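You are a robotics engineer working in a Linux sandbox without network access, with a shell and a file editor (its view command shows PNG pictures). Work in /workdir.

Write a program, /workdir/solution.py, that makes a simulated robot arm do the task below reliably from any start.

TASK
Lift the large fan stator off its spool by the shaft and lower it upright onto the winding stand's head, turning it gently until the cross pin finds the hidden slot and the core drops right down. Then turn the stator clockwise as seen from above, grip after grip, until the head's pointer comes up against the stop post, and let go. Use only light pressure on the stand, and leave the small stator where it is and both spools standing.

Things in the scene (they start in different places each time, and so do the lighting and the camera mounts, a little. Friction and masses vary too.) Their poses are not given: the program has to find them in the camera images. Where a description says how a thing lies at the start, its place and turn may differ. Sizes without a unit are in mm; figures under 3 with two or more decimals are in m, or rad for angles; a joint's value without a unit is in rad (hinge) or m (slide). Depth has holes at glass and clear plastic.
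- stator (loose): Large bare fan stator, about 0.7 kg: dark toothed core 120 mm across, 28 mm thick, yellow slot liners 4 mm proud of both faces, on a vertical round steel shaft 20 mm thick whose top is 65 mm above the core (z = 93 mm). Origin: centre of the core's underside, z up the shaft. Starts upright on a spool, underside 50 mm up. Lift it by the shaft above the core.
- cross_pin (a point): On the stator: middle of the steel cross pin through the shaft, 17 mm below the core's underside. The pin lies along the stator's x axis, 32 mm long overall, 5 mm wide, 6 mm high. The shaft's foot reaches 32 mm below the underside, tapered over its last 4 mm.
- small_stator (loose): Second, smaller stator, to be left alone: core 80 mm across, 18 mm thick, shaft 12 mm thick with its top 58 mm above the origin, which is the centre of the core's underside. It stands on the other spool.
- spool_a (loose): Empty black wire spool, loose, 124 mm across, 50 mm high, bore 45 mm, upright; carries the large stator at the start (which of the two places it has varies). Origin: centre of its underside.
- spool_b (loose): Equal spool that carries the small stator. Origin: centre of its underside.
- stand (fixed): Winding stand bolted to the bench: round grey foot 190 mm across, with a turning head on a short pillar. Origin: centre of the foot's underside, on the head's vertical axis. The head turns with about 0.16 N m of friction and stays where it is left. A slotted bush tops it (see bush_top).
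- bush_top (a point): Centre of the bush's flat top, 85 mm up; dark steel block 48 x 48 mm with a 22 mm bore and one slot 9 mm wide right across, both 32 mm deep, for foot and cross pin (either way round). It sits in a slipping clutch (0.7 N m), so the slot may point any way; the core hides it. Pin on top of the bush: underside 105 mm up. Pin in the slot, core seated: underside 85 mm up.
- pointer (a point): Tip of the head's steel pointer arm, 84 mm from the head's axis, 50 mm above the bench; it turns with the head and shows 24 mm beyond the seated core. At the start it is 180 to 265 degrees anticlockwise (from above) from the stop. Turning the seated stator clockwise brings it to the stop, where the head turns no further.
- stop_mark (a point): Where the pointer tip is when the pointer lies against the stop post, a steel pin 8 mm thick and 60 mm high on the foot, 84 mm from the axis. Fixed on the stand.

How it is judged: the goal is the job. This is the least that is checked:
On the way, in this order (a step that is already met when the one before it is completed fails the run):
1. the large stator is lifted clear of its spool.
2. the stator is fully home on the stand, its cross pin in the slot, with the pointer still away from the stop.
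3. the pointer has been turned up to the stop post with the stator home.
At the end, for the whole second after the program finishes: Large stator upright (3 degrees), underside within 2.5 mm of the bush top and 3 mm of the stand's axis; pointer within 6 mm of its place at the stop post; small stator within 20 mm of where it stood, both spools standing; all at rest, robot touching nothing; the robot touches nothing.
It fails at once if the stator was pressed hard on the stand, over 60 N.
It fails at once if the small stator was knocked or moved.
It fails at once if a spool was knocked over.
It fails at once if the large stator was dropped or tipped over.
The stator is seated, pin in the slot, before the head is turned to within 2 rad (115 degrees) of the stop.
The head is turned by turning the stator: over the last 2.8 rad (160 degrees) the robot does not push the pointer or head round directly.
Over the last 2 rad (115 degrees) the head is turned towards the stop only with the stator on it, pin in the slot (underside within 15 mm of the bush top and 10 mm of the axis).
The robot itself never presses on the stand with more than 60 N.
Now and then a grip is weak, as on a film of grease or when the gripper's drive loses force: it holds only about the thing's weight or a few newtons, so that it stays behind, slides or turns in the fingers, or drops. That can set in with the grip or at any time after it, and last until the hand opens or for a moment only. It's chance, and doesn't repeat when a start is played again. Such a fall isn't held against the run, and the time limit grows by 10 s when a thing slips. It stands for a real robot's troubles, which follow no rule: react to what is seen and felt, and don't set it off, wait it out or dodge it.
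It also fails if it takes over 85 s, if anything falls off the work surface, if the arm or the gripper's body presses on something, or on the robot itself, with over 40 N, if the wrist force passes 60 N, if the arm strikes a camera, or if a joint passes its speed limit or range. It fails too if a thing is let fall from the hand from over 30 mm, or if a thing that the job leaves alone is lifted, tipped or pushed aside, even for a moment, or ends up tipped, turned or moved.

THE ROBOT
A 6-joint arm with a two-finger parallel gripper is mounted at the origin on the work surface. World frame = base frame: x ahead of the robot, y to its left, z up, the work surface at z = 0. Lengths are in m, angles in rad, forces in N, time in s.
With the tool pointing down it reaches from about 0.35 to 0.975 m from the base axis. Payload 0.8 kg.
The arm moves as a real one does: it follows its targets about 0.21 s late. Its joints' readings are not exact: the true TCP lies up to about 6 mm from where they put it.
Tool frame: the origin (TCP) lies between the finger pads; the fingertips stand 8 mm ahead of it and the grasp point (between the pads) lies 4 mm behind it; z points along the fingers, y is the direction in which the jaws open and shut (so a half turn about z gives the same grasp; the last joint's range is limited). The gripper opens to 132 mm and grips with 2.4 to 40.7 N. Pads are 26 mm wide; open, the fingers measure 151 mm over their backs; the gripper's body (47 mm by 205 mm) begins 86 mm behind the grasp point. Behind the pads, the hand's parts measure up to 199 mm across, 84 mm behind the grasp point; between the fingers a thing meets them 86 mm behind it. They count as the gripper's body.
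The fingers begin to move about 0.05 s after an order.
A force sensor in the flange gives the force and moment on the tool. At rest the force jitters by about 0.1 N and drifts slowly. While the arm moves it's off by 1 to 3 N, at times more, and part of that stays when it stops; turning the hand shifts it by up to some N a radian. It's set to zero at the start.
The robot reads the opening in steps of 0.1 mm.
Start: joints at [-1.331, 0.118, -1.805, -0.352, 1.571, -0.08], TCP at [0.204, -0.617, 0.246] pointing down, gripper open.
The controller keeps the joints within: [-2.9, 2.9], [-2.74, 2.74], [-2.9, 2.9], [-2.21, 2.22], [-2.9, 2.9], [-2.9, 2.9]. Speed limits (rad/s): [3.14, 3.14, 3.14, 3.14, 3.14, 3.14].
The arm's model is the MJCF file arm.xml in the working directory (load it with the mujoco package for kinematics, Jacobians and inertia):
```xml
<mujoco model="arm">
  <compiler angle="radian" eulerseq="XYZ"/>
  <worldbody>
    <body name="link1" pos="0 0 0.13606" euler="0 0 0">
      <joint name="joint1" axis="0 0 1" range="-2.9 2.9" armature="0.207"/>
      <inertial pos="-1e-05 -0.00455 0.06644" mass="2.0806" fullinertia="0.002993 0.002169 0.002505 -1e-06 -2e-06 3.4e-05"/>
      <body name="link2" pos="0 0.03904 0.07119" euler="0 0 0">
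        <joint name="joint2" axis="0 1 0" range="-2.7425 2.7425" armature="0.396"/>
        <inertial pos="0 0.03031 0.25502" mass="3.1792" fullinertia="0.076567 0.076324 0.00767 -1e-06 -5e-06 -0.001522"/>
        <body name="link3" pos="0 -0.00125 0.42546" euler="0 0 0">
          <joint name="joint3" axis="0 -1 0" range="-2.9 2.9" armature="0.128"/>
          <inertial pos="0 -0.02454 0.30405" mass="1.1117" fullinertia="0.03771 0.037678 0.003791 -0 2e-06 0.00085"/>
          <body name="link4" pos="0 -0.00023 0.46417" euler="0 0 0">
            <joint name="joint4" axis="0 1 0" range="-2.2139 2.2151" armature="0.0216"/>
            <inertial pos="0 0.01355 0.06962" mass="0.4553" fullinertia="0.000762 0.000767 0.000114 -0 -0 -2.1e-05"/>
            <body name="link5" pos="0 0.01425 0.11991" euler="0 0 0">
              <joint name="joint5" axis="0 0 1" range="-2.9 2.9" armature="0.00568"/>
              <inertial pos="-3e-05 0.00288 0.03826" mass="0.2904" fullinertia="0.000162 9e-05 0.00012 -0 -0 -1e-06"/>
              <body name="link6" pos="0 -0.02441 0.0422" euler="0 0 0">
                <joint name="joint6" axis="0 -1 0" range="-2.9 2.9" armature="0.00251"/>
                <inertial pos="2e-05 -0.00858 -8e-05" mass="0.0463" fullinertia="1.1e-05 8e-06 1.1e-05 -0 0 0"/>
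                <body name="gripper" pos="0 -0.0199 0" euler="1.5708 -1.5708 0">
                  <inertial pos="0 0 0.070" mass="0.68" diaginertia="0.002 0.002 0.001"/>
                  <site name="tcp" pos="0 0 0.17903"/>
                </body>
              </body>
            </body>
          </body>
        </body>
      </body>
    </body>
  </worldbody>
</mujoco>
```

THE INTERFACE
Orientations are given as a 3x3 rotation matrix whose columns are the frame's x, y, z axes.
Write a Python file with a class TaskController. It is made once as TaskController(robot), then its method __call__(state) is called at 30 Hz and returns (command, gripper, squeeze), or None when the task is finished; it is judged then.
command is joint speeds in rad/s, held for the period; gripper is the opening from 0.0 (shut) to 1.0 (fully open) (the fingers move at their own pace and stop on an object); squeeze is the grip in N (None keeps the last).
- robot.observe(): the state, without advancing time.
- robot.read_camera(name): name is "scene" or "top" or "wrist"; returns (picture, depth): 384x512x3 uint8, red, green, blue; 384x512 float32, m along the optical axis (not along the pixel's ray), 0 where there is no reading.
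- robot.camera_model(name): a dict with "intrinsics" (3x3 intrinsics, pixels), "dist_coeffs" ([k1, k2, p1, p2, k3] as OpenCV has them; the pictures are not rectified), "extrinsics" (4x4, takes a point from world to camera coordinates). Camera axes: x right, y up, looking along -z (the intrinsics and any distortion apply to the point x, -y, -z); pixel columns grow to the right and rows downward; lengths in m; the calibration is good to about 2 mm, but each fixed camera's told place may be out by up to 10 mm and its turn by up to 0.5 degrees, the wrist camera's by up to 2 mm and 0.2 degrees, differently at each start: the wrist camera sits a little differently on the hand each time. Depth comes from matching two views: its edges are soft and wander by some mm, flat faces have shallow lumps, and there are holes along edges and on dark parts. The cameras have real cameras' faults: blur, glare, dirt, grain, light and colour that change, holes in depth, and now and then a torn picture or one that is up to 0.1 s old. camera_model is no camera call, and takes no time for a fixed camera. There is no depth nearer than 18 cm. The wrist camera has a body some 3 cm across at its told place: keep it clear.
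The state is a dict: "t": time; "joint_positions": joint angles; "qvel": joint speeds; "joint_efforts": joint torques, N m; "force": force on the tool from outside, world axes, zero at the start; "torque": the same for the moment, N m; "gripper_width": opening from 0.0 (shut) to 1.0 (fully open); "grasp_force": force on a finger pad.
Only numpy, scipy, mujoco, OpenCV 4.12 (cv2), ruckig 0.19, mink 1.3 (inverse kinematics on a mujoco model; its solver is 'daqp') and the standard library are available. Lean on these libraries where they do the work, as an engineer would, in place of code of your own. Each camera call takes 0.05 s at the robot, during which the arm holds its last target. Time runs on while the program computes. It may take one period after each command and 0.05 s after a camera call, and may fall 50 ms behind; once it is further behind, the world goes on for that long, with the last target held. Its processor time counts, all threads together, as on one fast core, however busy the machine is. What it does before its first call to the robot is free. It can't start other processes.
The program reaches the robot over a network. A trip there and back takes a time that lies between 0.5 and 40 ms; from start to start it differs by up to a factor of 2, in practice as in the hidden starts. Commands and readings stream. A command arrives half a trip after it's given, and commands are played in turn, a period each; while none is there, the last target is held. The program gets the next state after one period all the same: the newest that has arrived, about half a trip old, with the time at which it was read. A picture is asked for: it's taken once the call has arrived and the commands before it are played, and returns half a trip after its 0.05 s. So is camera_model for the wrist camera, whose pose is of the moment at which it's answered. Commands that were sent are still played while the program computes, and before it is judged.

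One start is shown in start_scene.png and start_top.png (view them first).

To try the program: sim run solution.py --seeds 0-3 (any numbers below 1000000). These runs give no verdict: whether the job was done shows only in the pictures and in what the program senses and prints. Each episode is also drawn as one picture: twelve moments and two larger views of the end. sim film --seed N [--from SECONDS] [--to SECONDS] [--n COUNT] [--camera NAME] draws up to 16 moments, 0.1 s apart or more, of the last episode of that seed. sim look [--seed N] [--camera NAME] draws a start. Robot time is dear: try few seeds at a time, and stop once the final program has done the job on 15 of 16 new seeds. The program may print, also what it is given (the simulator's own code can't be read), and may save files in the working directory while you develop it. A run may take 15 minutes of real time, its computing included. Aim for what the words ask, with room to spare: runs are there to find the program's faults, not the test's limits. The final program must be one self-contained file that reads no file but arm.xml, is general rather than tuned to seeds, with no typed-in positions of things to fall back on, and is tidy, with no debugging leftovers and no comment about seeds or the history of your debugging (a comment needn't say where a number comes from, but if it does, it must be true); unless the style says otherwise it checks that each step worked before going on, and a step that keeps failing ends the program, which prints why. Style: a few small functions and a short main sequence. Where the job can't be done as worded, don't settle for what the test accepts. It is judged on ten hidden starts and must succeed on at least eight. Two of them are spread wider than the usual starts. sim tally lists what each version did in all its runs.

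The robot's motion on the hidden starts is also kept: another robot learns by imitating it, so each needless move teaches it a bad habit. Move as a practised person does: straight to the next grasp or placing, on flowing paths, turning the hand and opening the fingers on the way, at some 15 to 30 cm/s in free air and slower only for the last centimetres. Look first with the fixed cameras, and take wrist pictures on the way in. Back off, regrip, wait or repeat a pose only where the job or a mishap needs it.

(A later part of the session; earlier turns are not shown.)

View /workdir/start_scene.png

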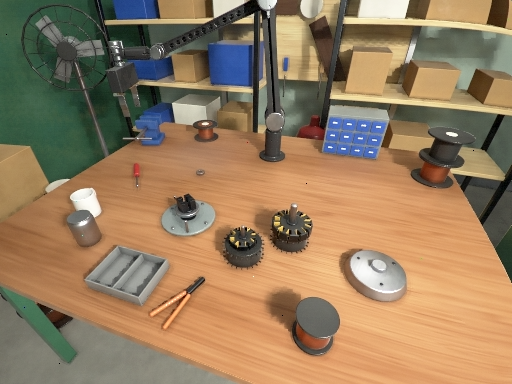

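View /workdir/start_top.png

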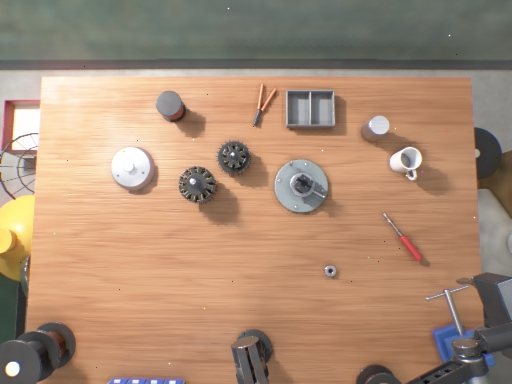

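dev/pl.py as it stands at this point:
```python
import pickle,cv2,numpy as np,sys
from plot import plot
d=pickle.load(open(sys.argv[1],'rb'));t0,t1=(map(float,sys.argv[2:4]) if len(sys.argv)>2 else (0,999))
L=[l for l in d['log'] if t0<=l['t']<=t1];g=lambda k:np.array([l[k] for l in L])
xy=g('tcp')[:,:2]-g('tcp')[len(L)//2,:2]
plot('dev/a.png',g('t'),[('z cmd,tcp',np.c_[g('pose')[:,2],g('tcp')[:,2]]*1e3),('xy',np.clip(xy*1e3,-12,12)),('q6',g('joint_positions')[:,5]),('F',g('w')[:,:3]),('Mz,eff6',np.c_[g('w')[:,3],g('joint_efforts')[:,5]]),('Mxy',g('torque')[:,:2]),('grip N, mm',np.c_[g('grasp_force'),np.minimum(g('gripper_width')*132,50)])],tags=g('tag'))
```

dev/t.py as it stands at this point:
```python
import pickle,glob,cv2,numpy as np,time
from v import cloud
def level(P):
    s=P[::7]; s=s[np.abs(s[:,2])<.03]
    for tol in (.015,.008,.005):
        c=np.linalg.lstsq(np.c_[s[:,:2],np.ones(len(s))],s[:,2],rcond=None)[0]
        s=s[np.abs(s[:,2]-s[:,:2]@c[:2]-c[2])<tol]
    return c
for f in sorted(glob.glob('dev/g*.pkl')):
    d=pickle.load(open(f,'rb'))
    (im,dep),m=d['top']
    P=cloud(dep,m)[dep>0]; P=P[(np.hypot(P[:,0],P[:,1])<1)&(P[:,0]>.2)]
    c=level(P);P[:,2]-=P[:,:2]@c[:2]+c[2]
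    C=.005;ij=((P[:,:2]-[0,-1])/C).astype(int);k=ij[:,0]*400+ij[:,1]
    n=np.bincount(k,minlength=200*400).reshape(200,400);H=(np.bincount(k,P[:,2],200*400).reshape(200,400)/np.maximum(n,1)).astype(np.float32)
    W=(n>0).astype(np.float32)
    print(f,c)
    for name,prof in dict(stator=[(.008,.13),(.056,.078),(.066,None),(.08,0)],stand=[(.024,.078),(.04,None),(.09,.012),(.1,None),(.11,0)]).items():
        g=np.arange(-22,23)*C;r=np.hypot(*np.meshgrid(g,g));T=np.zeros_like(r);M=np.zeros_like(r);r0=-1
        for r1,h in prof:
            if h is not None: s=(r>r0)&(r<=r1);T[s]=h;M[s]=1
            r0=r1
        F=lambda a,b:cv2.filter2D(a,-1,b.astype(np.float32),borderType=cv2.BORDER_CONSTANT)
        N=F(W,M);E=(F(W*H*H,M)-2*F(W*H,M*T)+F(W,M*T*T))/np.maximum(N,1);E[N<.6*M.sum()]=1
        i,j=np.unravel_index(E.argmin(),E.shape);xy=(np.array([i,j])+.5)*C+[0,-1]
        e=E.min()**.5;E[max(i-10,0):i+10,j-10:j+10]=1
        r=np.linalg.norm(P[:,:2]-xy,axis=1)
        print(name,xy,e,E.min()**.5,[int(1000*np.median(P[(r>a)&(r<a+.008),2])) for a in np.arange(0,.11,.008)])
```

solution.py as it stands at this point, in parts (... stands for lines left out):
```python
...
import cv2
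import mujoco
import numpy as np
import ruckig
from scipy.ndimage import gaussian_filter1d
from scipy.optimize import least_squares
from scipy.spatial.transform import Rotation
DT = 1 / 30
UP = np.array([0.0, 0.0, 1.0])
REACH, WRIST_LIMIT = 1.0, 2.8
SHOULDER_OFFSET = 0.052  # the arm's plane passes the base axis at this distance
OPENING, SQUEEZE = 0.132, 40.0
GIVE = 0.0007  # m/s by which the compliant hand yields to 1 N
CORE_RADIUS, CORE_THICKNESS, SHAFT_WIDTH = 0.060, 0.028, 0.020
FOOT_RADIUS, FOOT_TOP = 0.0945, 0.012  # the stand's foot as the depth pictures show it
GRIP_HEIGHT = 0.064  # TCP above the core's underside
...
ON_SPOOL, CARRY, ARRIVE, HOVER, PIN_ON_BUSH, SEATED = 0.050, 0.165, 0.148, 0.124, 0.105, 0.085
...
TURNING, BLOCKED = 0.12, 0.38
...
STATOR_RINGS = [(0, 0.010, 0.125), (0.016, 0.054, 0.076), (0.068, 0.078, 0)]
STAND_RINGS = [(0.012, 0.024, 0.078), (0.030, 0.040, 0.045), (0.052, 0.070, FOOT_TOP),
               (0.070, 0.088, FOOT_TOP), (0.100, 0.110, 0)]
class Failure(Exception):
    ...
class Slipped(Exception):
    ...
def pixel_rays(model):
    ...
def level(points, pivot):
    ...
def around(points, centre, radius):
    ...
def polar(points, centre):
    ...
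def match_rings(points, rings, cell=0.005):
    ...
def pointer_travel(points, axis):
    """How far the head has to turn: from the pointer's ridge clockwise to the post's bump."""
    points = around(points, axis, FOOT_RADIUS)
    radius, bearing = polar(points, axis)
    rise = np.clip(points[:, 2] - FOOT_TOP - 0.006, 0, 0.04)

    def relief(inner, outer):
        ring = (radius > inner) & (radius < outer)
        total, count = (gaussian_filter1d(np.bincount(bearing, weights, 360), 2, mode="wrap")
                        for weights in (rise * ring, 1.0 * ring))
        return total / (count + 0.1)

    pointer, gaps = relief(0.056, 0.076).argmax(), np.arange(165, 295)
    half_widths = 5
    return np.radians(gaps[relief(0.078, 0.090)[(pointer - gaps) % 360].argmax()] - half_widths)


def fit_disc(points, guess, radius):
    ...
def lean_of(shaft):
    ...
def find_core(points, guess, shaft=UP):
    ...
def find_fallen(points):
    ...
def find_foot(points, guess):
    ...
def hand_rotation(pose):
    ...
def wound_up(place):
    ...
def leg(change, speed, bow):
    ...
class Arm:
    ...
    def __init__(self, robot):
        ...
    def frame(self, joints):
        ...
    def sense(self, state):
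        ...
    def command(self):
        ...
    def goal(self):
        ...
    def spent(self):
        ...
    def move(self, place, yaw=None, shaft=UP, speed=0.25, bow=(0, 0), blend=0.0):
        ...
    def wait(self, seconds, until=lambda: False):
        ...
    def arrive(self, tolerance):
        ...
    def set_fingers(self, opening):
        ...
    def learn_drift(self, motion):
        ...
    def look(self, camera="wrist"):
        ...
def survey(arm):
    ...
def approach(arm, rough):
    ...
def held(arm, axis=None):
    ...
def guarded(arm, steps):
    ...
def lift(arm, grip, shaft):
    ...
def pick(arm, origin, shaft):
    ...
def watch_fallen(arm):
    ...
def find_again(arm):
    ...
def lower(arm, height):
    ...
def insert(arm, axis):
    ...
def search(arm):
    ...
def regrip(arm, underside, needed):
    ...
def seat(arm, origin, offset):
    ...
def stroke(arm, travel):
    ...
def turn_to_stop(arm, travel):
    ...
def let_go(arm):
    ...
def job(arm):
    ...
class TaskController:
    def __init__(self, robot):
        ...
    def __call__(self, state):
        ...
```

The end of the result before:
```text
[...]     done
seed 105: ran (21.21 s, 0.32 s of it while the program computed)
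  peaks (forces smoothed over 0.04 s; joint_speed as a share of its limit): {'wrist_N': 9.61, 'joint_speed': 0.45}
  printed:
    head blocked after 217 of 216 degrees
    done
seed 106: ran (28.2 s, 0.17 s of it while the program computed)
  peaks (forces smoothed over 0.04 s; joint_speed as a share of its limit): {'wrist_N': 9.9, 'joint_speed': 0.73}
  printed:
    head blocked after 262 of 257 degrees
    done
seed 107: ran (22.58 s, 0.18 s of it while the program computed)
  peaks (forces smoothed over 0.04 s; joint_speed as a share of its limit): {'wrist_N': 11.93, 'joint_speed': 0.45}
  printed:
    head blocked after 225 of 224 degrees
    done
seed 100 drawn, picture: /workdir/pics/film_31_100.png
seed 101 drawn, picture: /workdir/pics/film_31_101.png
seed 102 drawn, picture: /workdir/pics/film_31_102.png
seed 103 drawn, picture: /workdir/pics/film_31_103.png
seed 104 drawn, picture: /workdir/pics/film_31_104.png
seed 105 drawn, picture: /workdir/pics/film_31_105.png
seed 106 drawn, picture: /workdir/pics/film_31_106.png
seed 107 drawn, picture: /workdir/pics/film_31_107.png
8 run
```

```bash
cd /workdir; sim run solution.py --seeds 108-115 | grep -v drawn; python - <<'E'
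import cv2,glob,numpy as np
for n,R in(('a',range(100,108)),('b',range(108,116))):
    V=[]
    for s in R:
        im=cv2.imread(sorted(glob.glob(f'pics/film_*_{s}.png'))[-1])
        t=np.hstack([im[760:1040,140:420],im[745:1025,690:1110],cv2.resize(im[70:210,40:260],(440,280))[:,60:340]]).copy();cv2.putText(t,str(s),(4,20),0,.7,(0,255,255),2);V.append(t)
    cv2.imwrite(f'dev/{n}.png',np.vstack([np.hstack(V[i:i+2]) for i in range(0,8,2)]))
E
```

View /workdir/dev/a.png

View /workdir/dev/b.png

```text
seed 108: ran (23.36 s, 0.38 s of it while the program computed)
  peaks (forces smoothed over 0.04 s; joint_speed as a share of its limit): {'wrist_N': 9.75, 'joint_speed': 0.45}
  printed:
    head blocked after 205 of 207 degrees
    done
seed 109: ran (21.24 s, 0.45 s of it while the program computed)
  peaks (forces smoothed over 0.04 s; joint_speed as a share of its limit): {'wrist_N': 7.92, 'joint_speed': 0.47}
  printed:
    head blocked after 233 of 236 degrees
    done
seed 110: ran (26.02 s, 0.44 s of it while the program computed)
  peaks (forces smoothed over 0.04 s; joint_speed as a share of its limit): {'wrist_N': 10.23, 'joint_speed': 0.62}
  printed:
    head blocked after 204 of 209 degrees
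    done
seed 111: ran (28.47 s, 0.33 s of it while the program computed)
  peaks (forces smoothed over 0.04 s; joint_speed as a share of its limit): {'wrist_N': 8.45, 'joint_speed': 0.73}
  printed:
    head blocked after 246 of 247 degrees
    done
seed 112: ran (22.83 s, 0.12 s of it while the program computed)
  peaks (forces smoothed over 0.04 s; joint_speed as a share of its limit): {'wrist_N': 8.85, 'joint_speed': 0.45}
  printed:
    head blocked after 192 of 189 degrees
    done
seed 113: ran (23.19 s, 0.19 s of it while the program computed)
  peaks (forces smoothed over 0.04 s; joint_speed as a share of its limit): {'wrist_N': 10.97, 'joint_speed': 0.48}
  printed:
    head blocked after 235 of 262 degrees
    giving up: the stop was not felt where it was seen
seed 114: ran (21.78 s, 0.18 s of it while the program computed)
  peaks (forces smoothed over 0.04 s; joint_speed as a share of its limit): {'wrist_N': 15.17, 'joint_speed': 0.45}
  printed:
    head blocked after 236 of 236 degrees
    done
seed 115: ran (21.63 s, 0.3 s of it while the program computed)
  peaks (forces smoothed over 0.04 s; joint_speed as a share of its limit): {'wrist_N': 10.37, 'joint_speed': 0.45}
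  printed:
    head blocked after 185 of 186 degrees
    done
8 run
```

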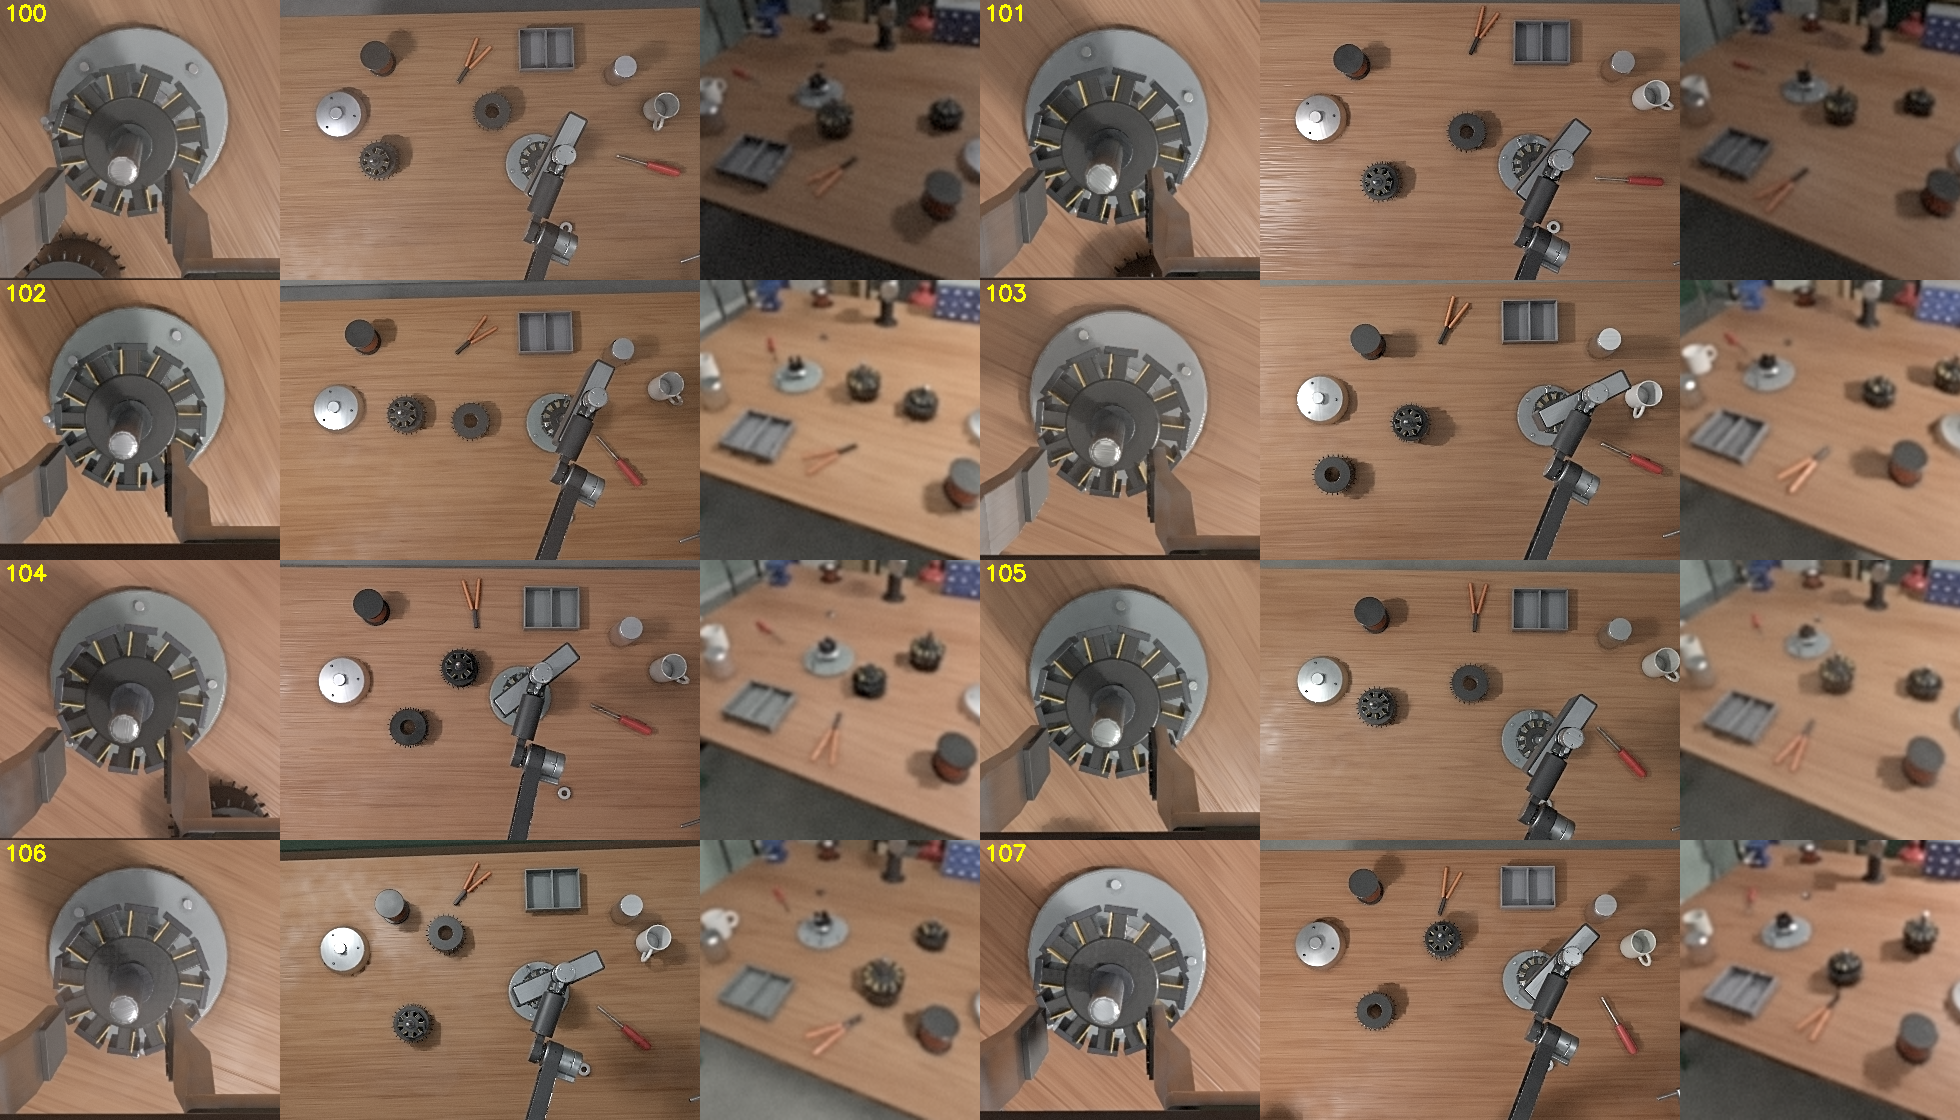

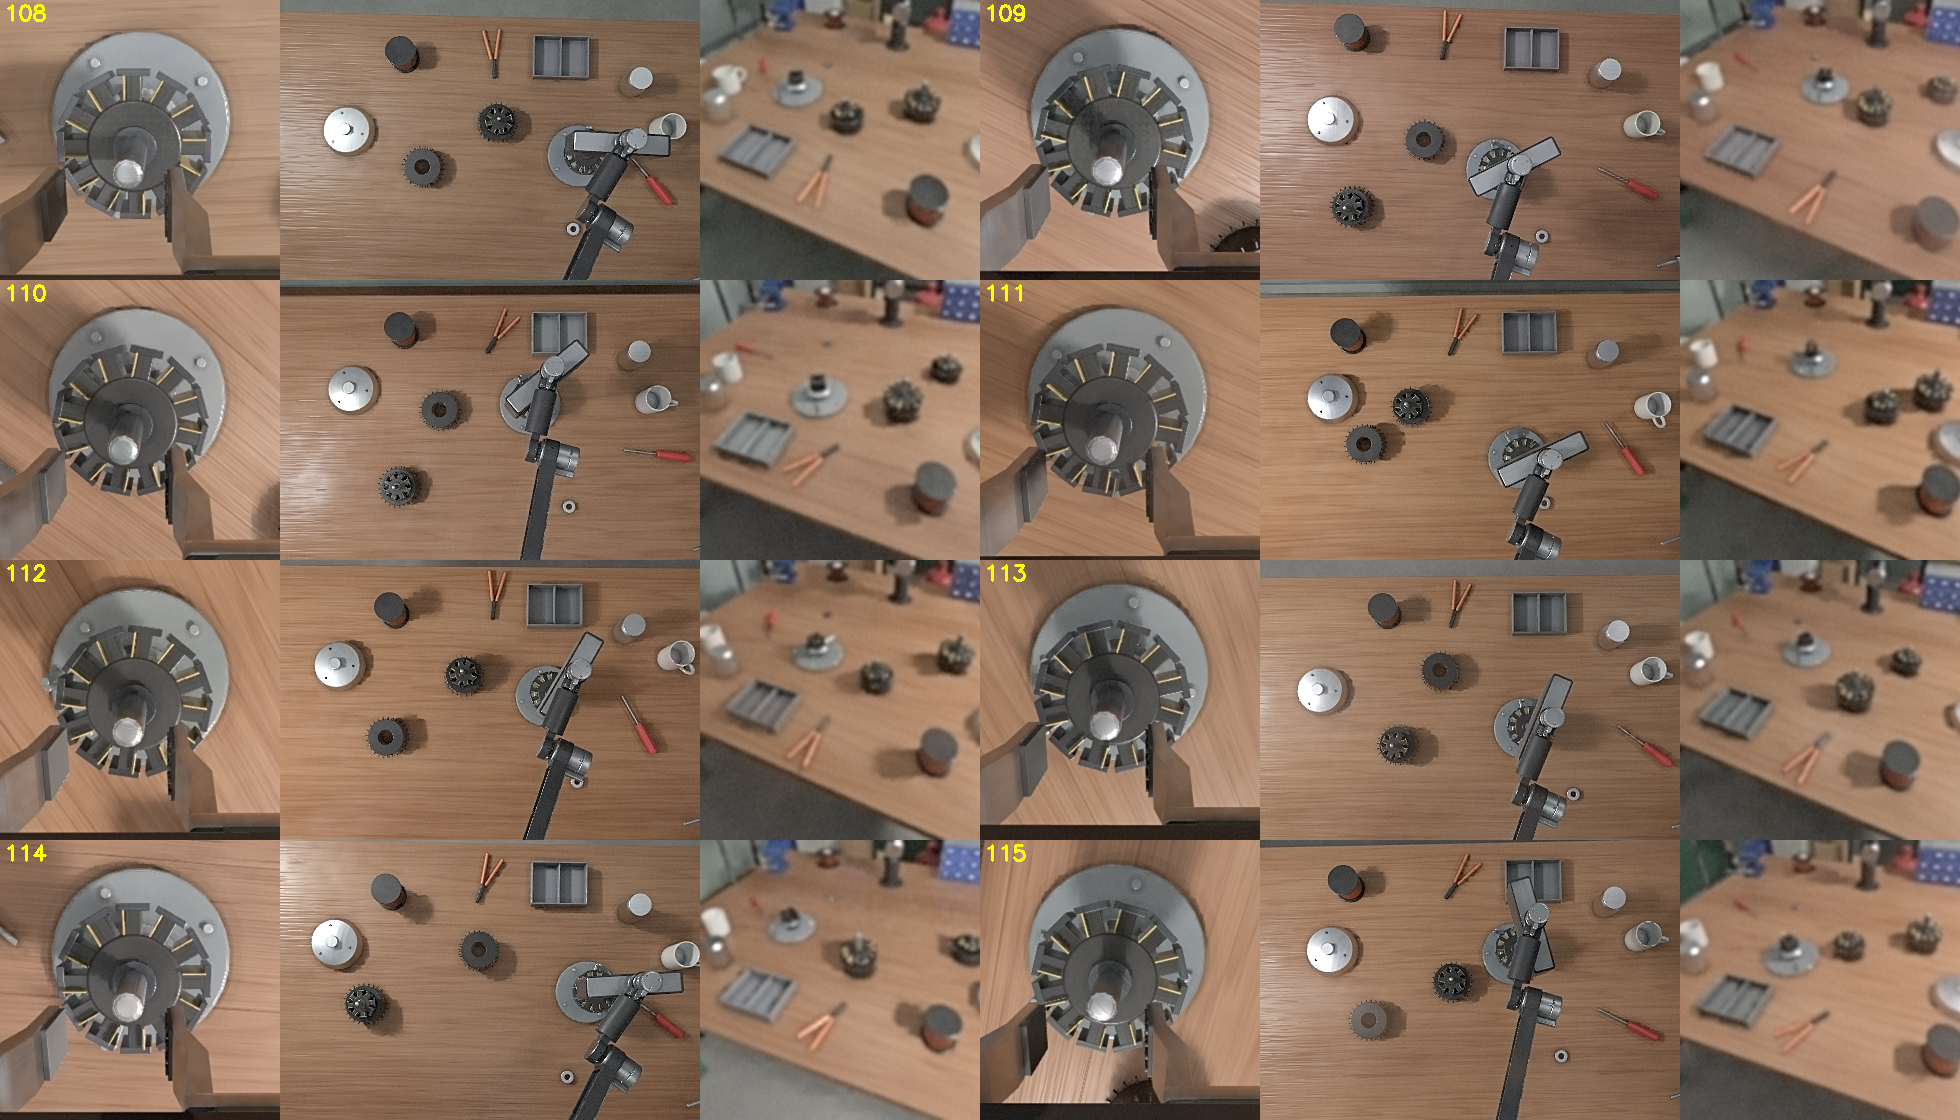

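```bash
cd /workdir; sim film --seed 113 --from 14 --to 23.1 --n 16 --camera wrist | tee /tmp/o; cp $(awk '{print $2}' /tmp/o) dev/c.png; (cat solution.py dev/wrap.py dev/fault.py; echo "FAULTS=[]") > dev/runA.py; sim run dev/runA.py --seeds 113; F=$(ls -t dev/r*.pkl|head -1); python dev/pl.py $F 11 30; python - $F <<'E'
import sys,pickle;sys.path.insert(0,'.')
from solution import *
d=pickle.load(open(sys.argv[1],'rb'));m=d['m']['top'];R=pixel_rays(m);T=np.linalg.inv(m['extrinsics']);p=d['pics'][0];dep=p['dep']
X=level((R*dep[...,None]).reshape(-1,3)@T[:3,:3].T+T[:3,3],np.array([.2,-.6,.25]))[0];P=around(X[dep.ravel()>0],(0,0),1);P=P[P[:,0]>0];ax=match_rings(P,STAND_RINGS);print(ax,np.degrees(pointer_travel(P,ax)))
k=np.linalg.norm(X[:,:2]-ax,axis=1)+9*(dep.ravel()==0);v,u=divmod(k.argmin(),512)
h=cv2.applyColorMap(np.clip(X[:,2].reshape(384,512)/.06*255,0,255).astype(np.uint8),cv2.COLORMAP_TURBO);h[dep==0]=0
cv2.imwrite('dev/b.png',cv2.resize(np.hstack([p['im'][v-40:v+40,u-40:u+40,::-1],h[v-40:v+40,u-40:u+40]]),None,fx=7,fy=7,interpolation=0))
E
```

View /workdir/dev/b.png

View /workdir/dev/a.png

View /workdir/dev/c.png

```text
picture: /workdir/pics/part_4_113.png
seed 113: ran (23.88 s, 0.1 s of it while the program computed)
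  peaks (forces smoothed over 0.04 s; joint_speed as a share of its limit): {'wrist_N': 10.86, 'joint_speed': 0.73}
  printed:
     held 7.2 [0.6568 0.1119 0.116 ] [ 0.0005 -0.0004  0.0719] None 0.0063
     held 9.2 [ 0.474  -0.1501  0.1521] [-0.0005 -0.0002  0.0695] [ 0.4794 -0.1517] 0.0039
     held 10.3 [ 0.4792 -0.1521  0.1251] [-0.0004 -0.0006  0.0696] [ 0.4802 -0.1522] 0.004
     held 11.8 [ 0.4814 -0.1532  0.1051] [-0.0001 -0.0008  0.0695] None 0.0042
     held 14.4 [ 0.4796 -0.1533  0.0849] [-0.0007  0.0001  0.0696] None 0.0041
    head blocked after 224 of 225 degrees
    CHECK core-axis [0.0001 0.0007] 0.08490489658774208 pointer 8.0 post 5.0
    done
    dev/r17787_13643.pkl
seed 113 drawn, picture: /workdir/pics/film_40_113.png
1 run
[ 0.48250379 -0.14621972] 225.0
```

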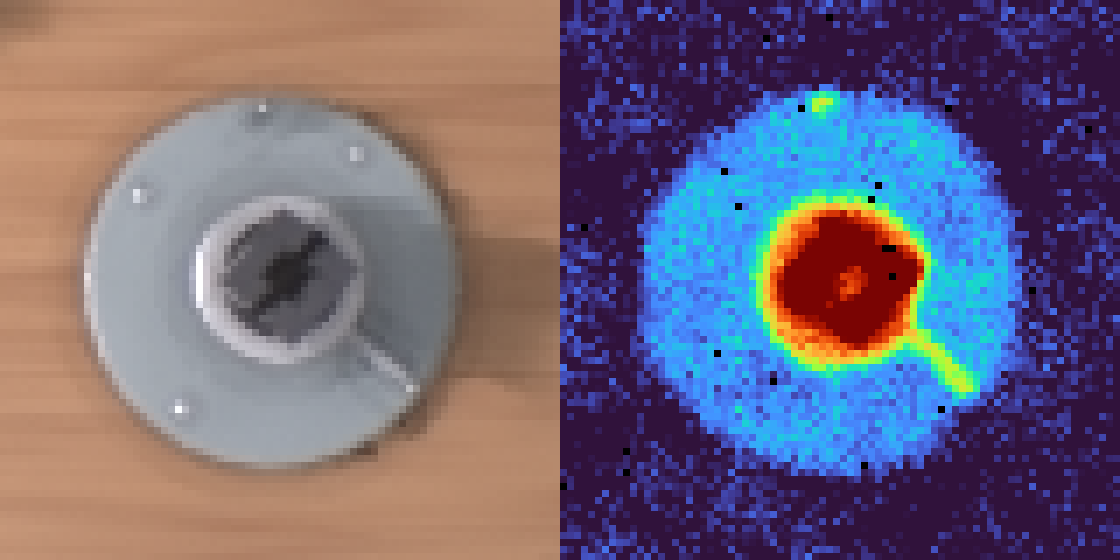

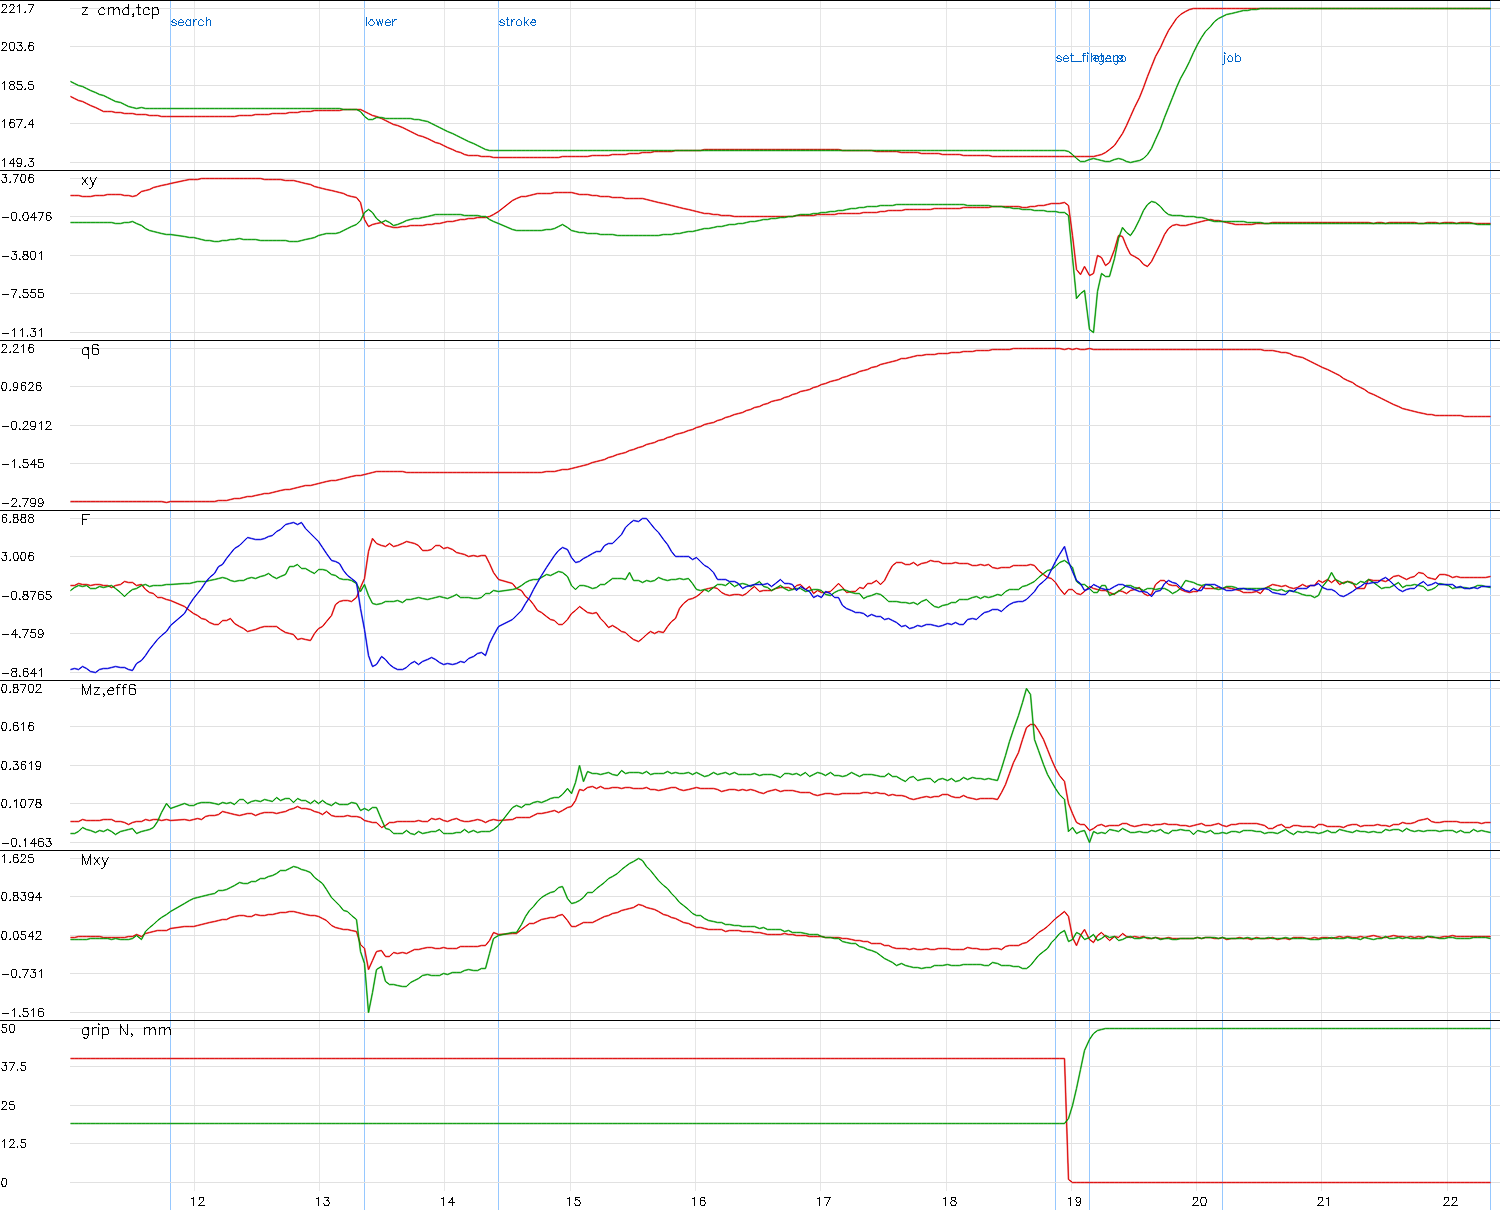

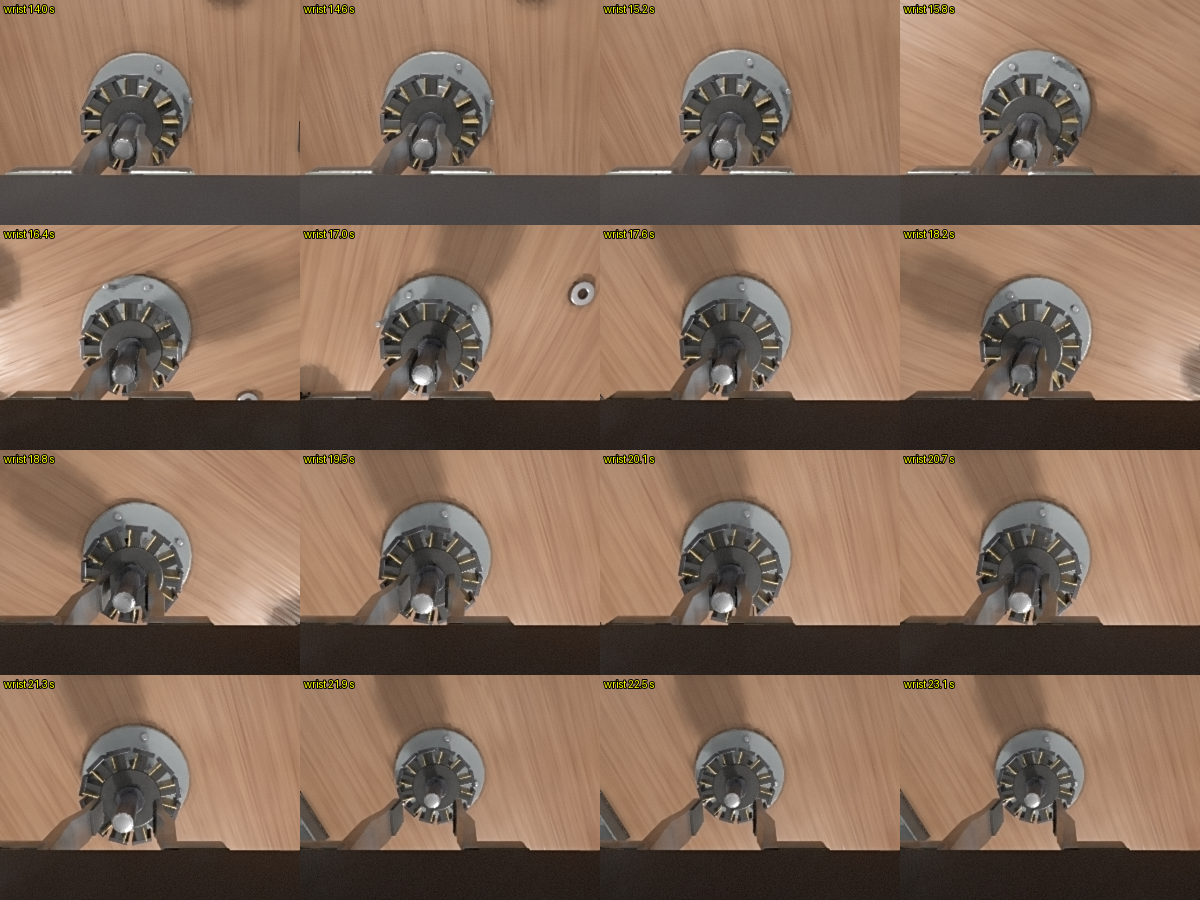

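```bash
cd /workdir; cp solution.py dev/v1.py; python - <<'E'
s=open('solution.py').read()
def rep(a,b):
    global s
    assert s.count(a)==1,a;s=s.replace(a,b)
rep('''    points = around(points, axis, FOOT_RADIUS)
    radius, bearing''','''    points = around(points, axis, 0.1)
    radius, bearing''')
rep('relief(0.078, 0.090)','relief(0.074, 0.098)')
rep('points[:, 2] - FOOT_TOP - 0.006, 0, 0.04)','points[:, 2] - FOOT_TOP - 0.008, 0, 0.04)')
open('solution.py','w').write(s)
E
cat > dev/pt.py <<'E'
import sys,pickle,glob;sys.path.insert(0,'.')
from solution import *
import v1
for f in sorted(glob.glob('dev/r*.pkl'))+sorted(glob.glob('dev/g*.pkl')):
    d=pickle.load(open(f,'rb'))
    if 'log' in d:m=d['m']['top'];dep=d['pics'][0]['dep'];tr=np.degrees(d['log'][-1]['turned'])
    else:(_,dep),m=d['top'];tr=0
    R=pixel_rays(m);T=np.linalg.inv(m['extrinsics'])
    P=level((R*dep[...,None])[dep>0]@T[:3,:3].T+T[:3,3],np.array([.2,-.6,.25]))[0];P=around(P,(0,0),1);P=P[P[:,0]>0];ax=match_rings(P,STAND_RINGS);P=around(P,ax,.13)
    J=[np.array([x,y])*.005 for x in(-1,0,1) for y in(-1,0,1)]
    o=[[round(np.degrees(g(P,ax+j))) for j in J] for g in(v1.pointer_travel,pointer_travel)]
    r,b=polar(P,ax);Q=P[(r>.074)&(r<.098)]
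    ft=find_foot(P,ax)
    print(f[4:10],round(tr),'old',min(o[0]),o[0][4],max(o[0]),'new',min(o[1]),o[1][4],max(o[1]),None if ft is None else ((ft-ax)*1e3).round(1))
E
python dev/pt.py
```

```text
r16410 0 old 221 229 237 new 220 229 237 [-4.9  2. ]
r16414 189 old 160 197 206 new 188 198 206 [ 4.1 -2.7]
r16421 234 old 232 240 249 new 232 240 248 [ 3.  -4.7]
r16423 193 old 182 191 200 new 181 191 198 [0.1 1.8]
r16641 211 old 193 202 212 new 193 202 212 [-4.7  6.1]
r16644 264 old 258 265 271 new 257 265 272 [-4.1  0.8]
r16772 252 old 243 252 260 new 242 252 261 [-4.9  6.3]
r16845 242 old 239 248 256 new 237 248 256 [ 0.9 -2. ]
r16902 226 old 214 222 229 new 212 222 230 [0.4 2.9]
r17036 202 old 191 201 211 new 191 201 211 [1.9 3.8]
r17038 192 old 179 188 199 new 179 189 199 [ 1.  -2.9]
r17045 213 old 202 209 218 new 200 208 217 [-4.1  1.2]
r17229 0 old 225 234 243 new 225 234 243 [-3.2 -0.8]
r17303 230 old 226 234 253 new 226 234 243 [ 3.3 -3.3]
r17435 243 old 225 234 243 new 225 234 243 [-3.2 -0.8]
r17787 224 old 216 225 267 new 216 226 235 [ 3.1 -3.8]
g0_917 0 old 243 250 258 new 243 250 258 [-0.9  3. ]
g1_918 0 old 200 208 218 new 197 207 216 [-8.2  3.9]
g2_920 0 old 222 231 236 new 218 230 237 [-7.1  2. ]
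g3_921 0 old 192 201 209 new 190 200 207 [-1.  -1.8]
g4_153 0 old 231 239 248 new 231 238 246 [-4.2 -3.1]
g5_153 0 old 183 192 202 new 181 192 201 [-0.1  3.1]
```

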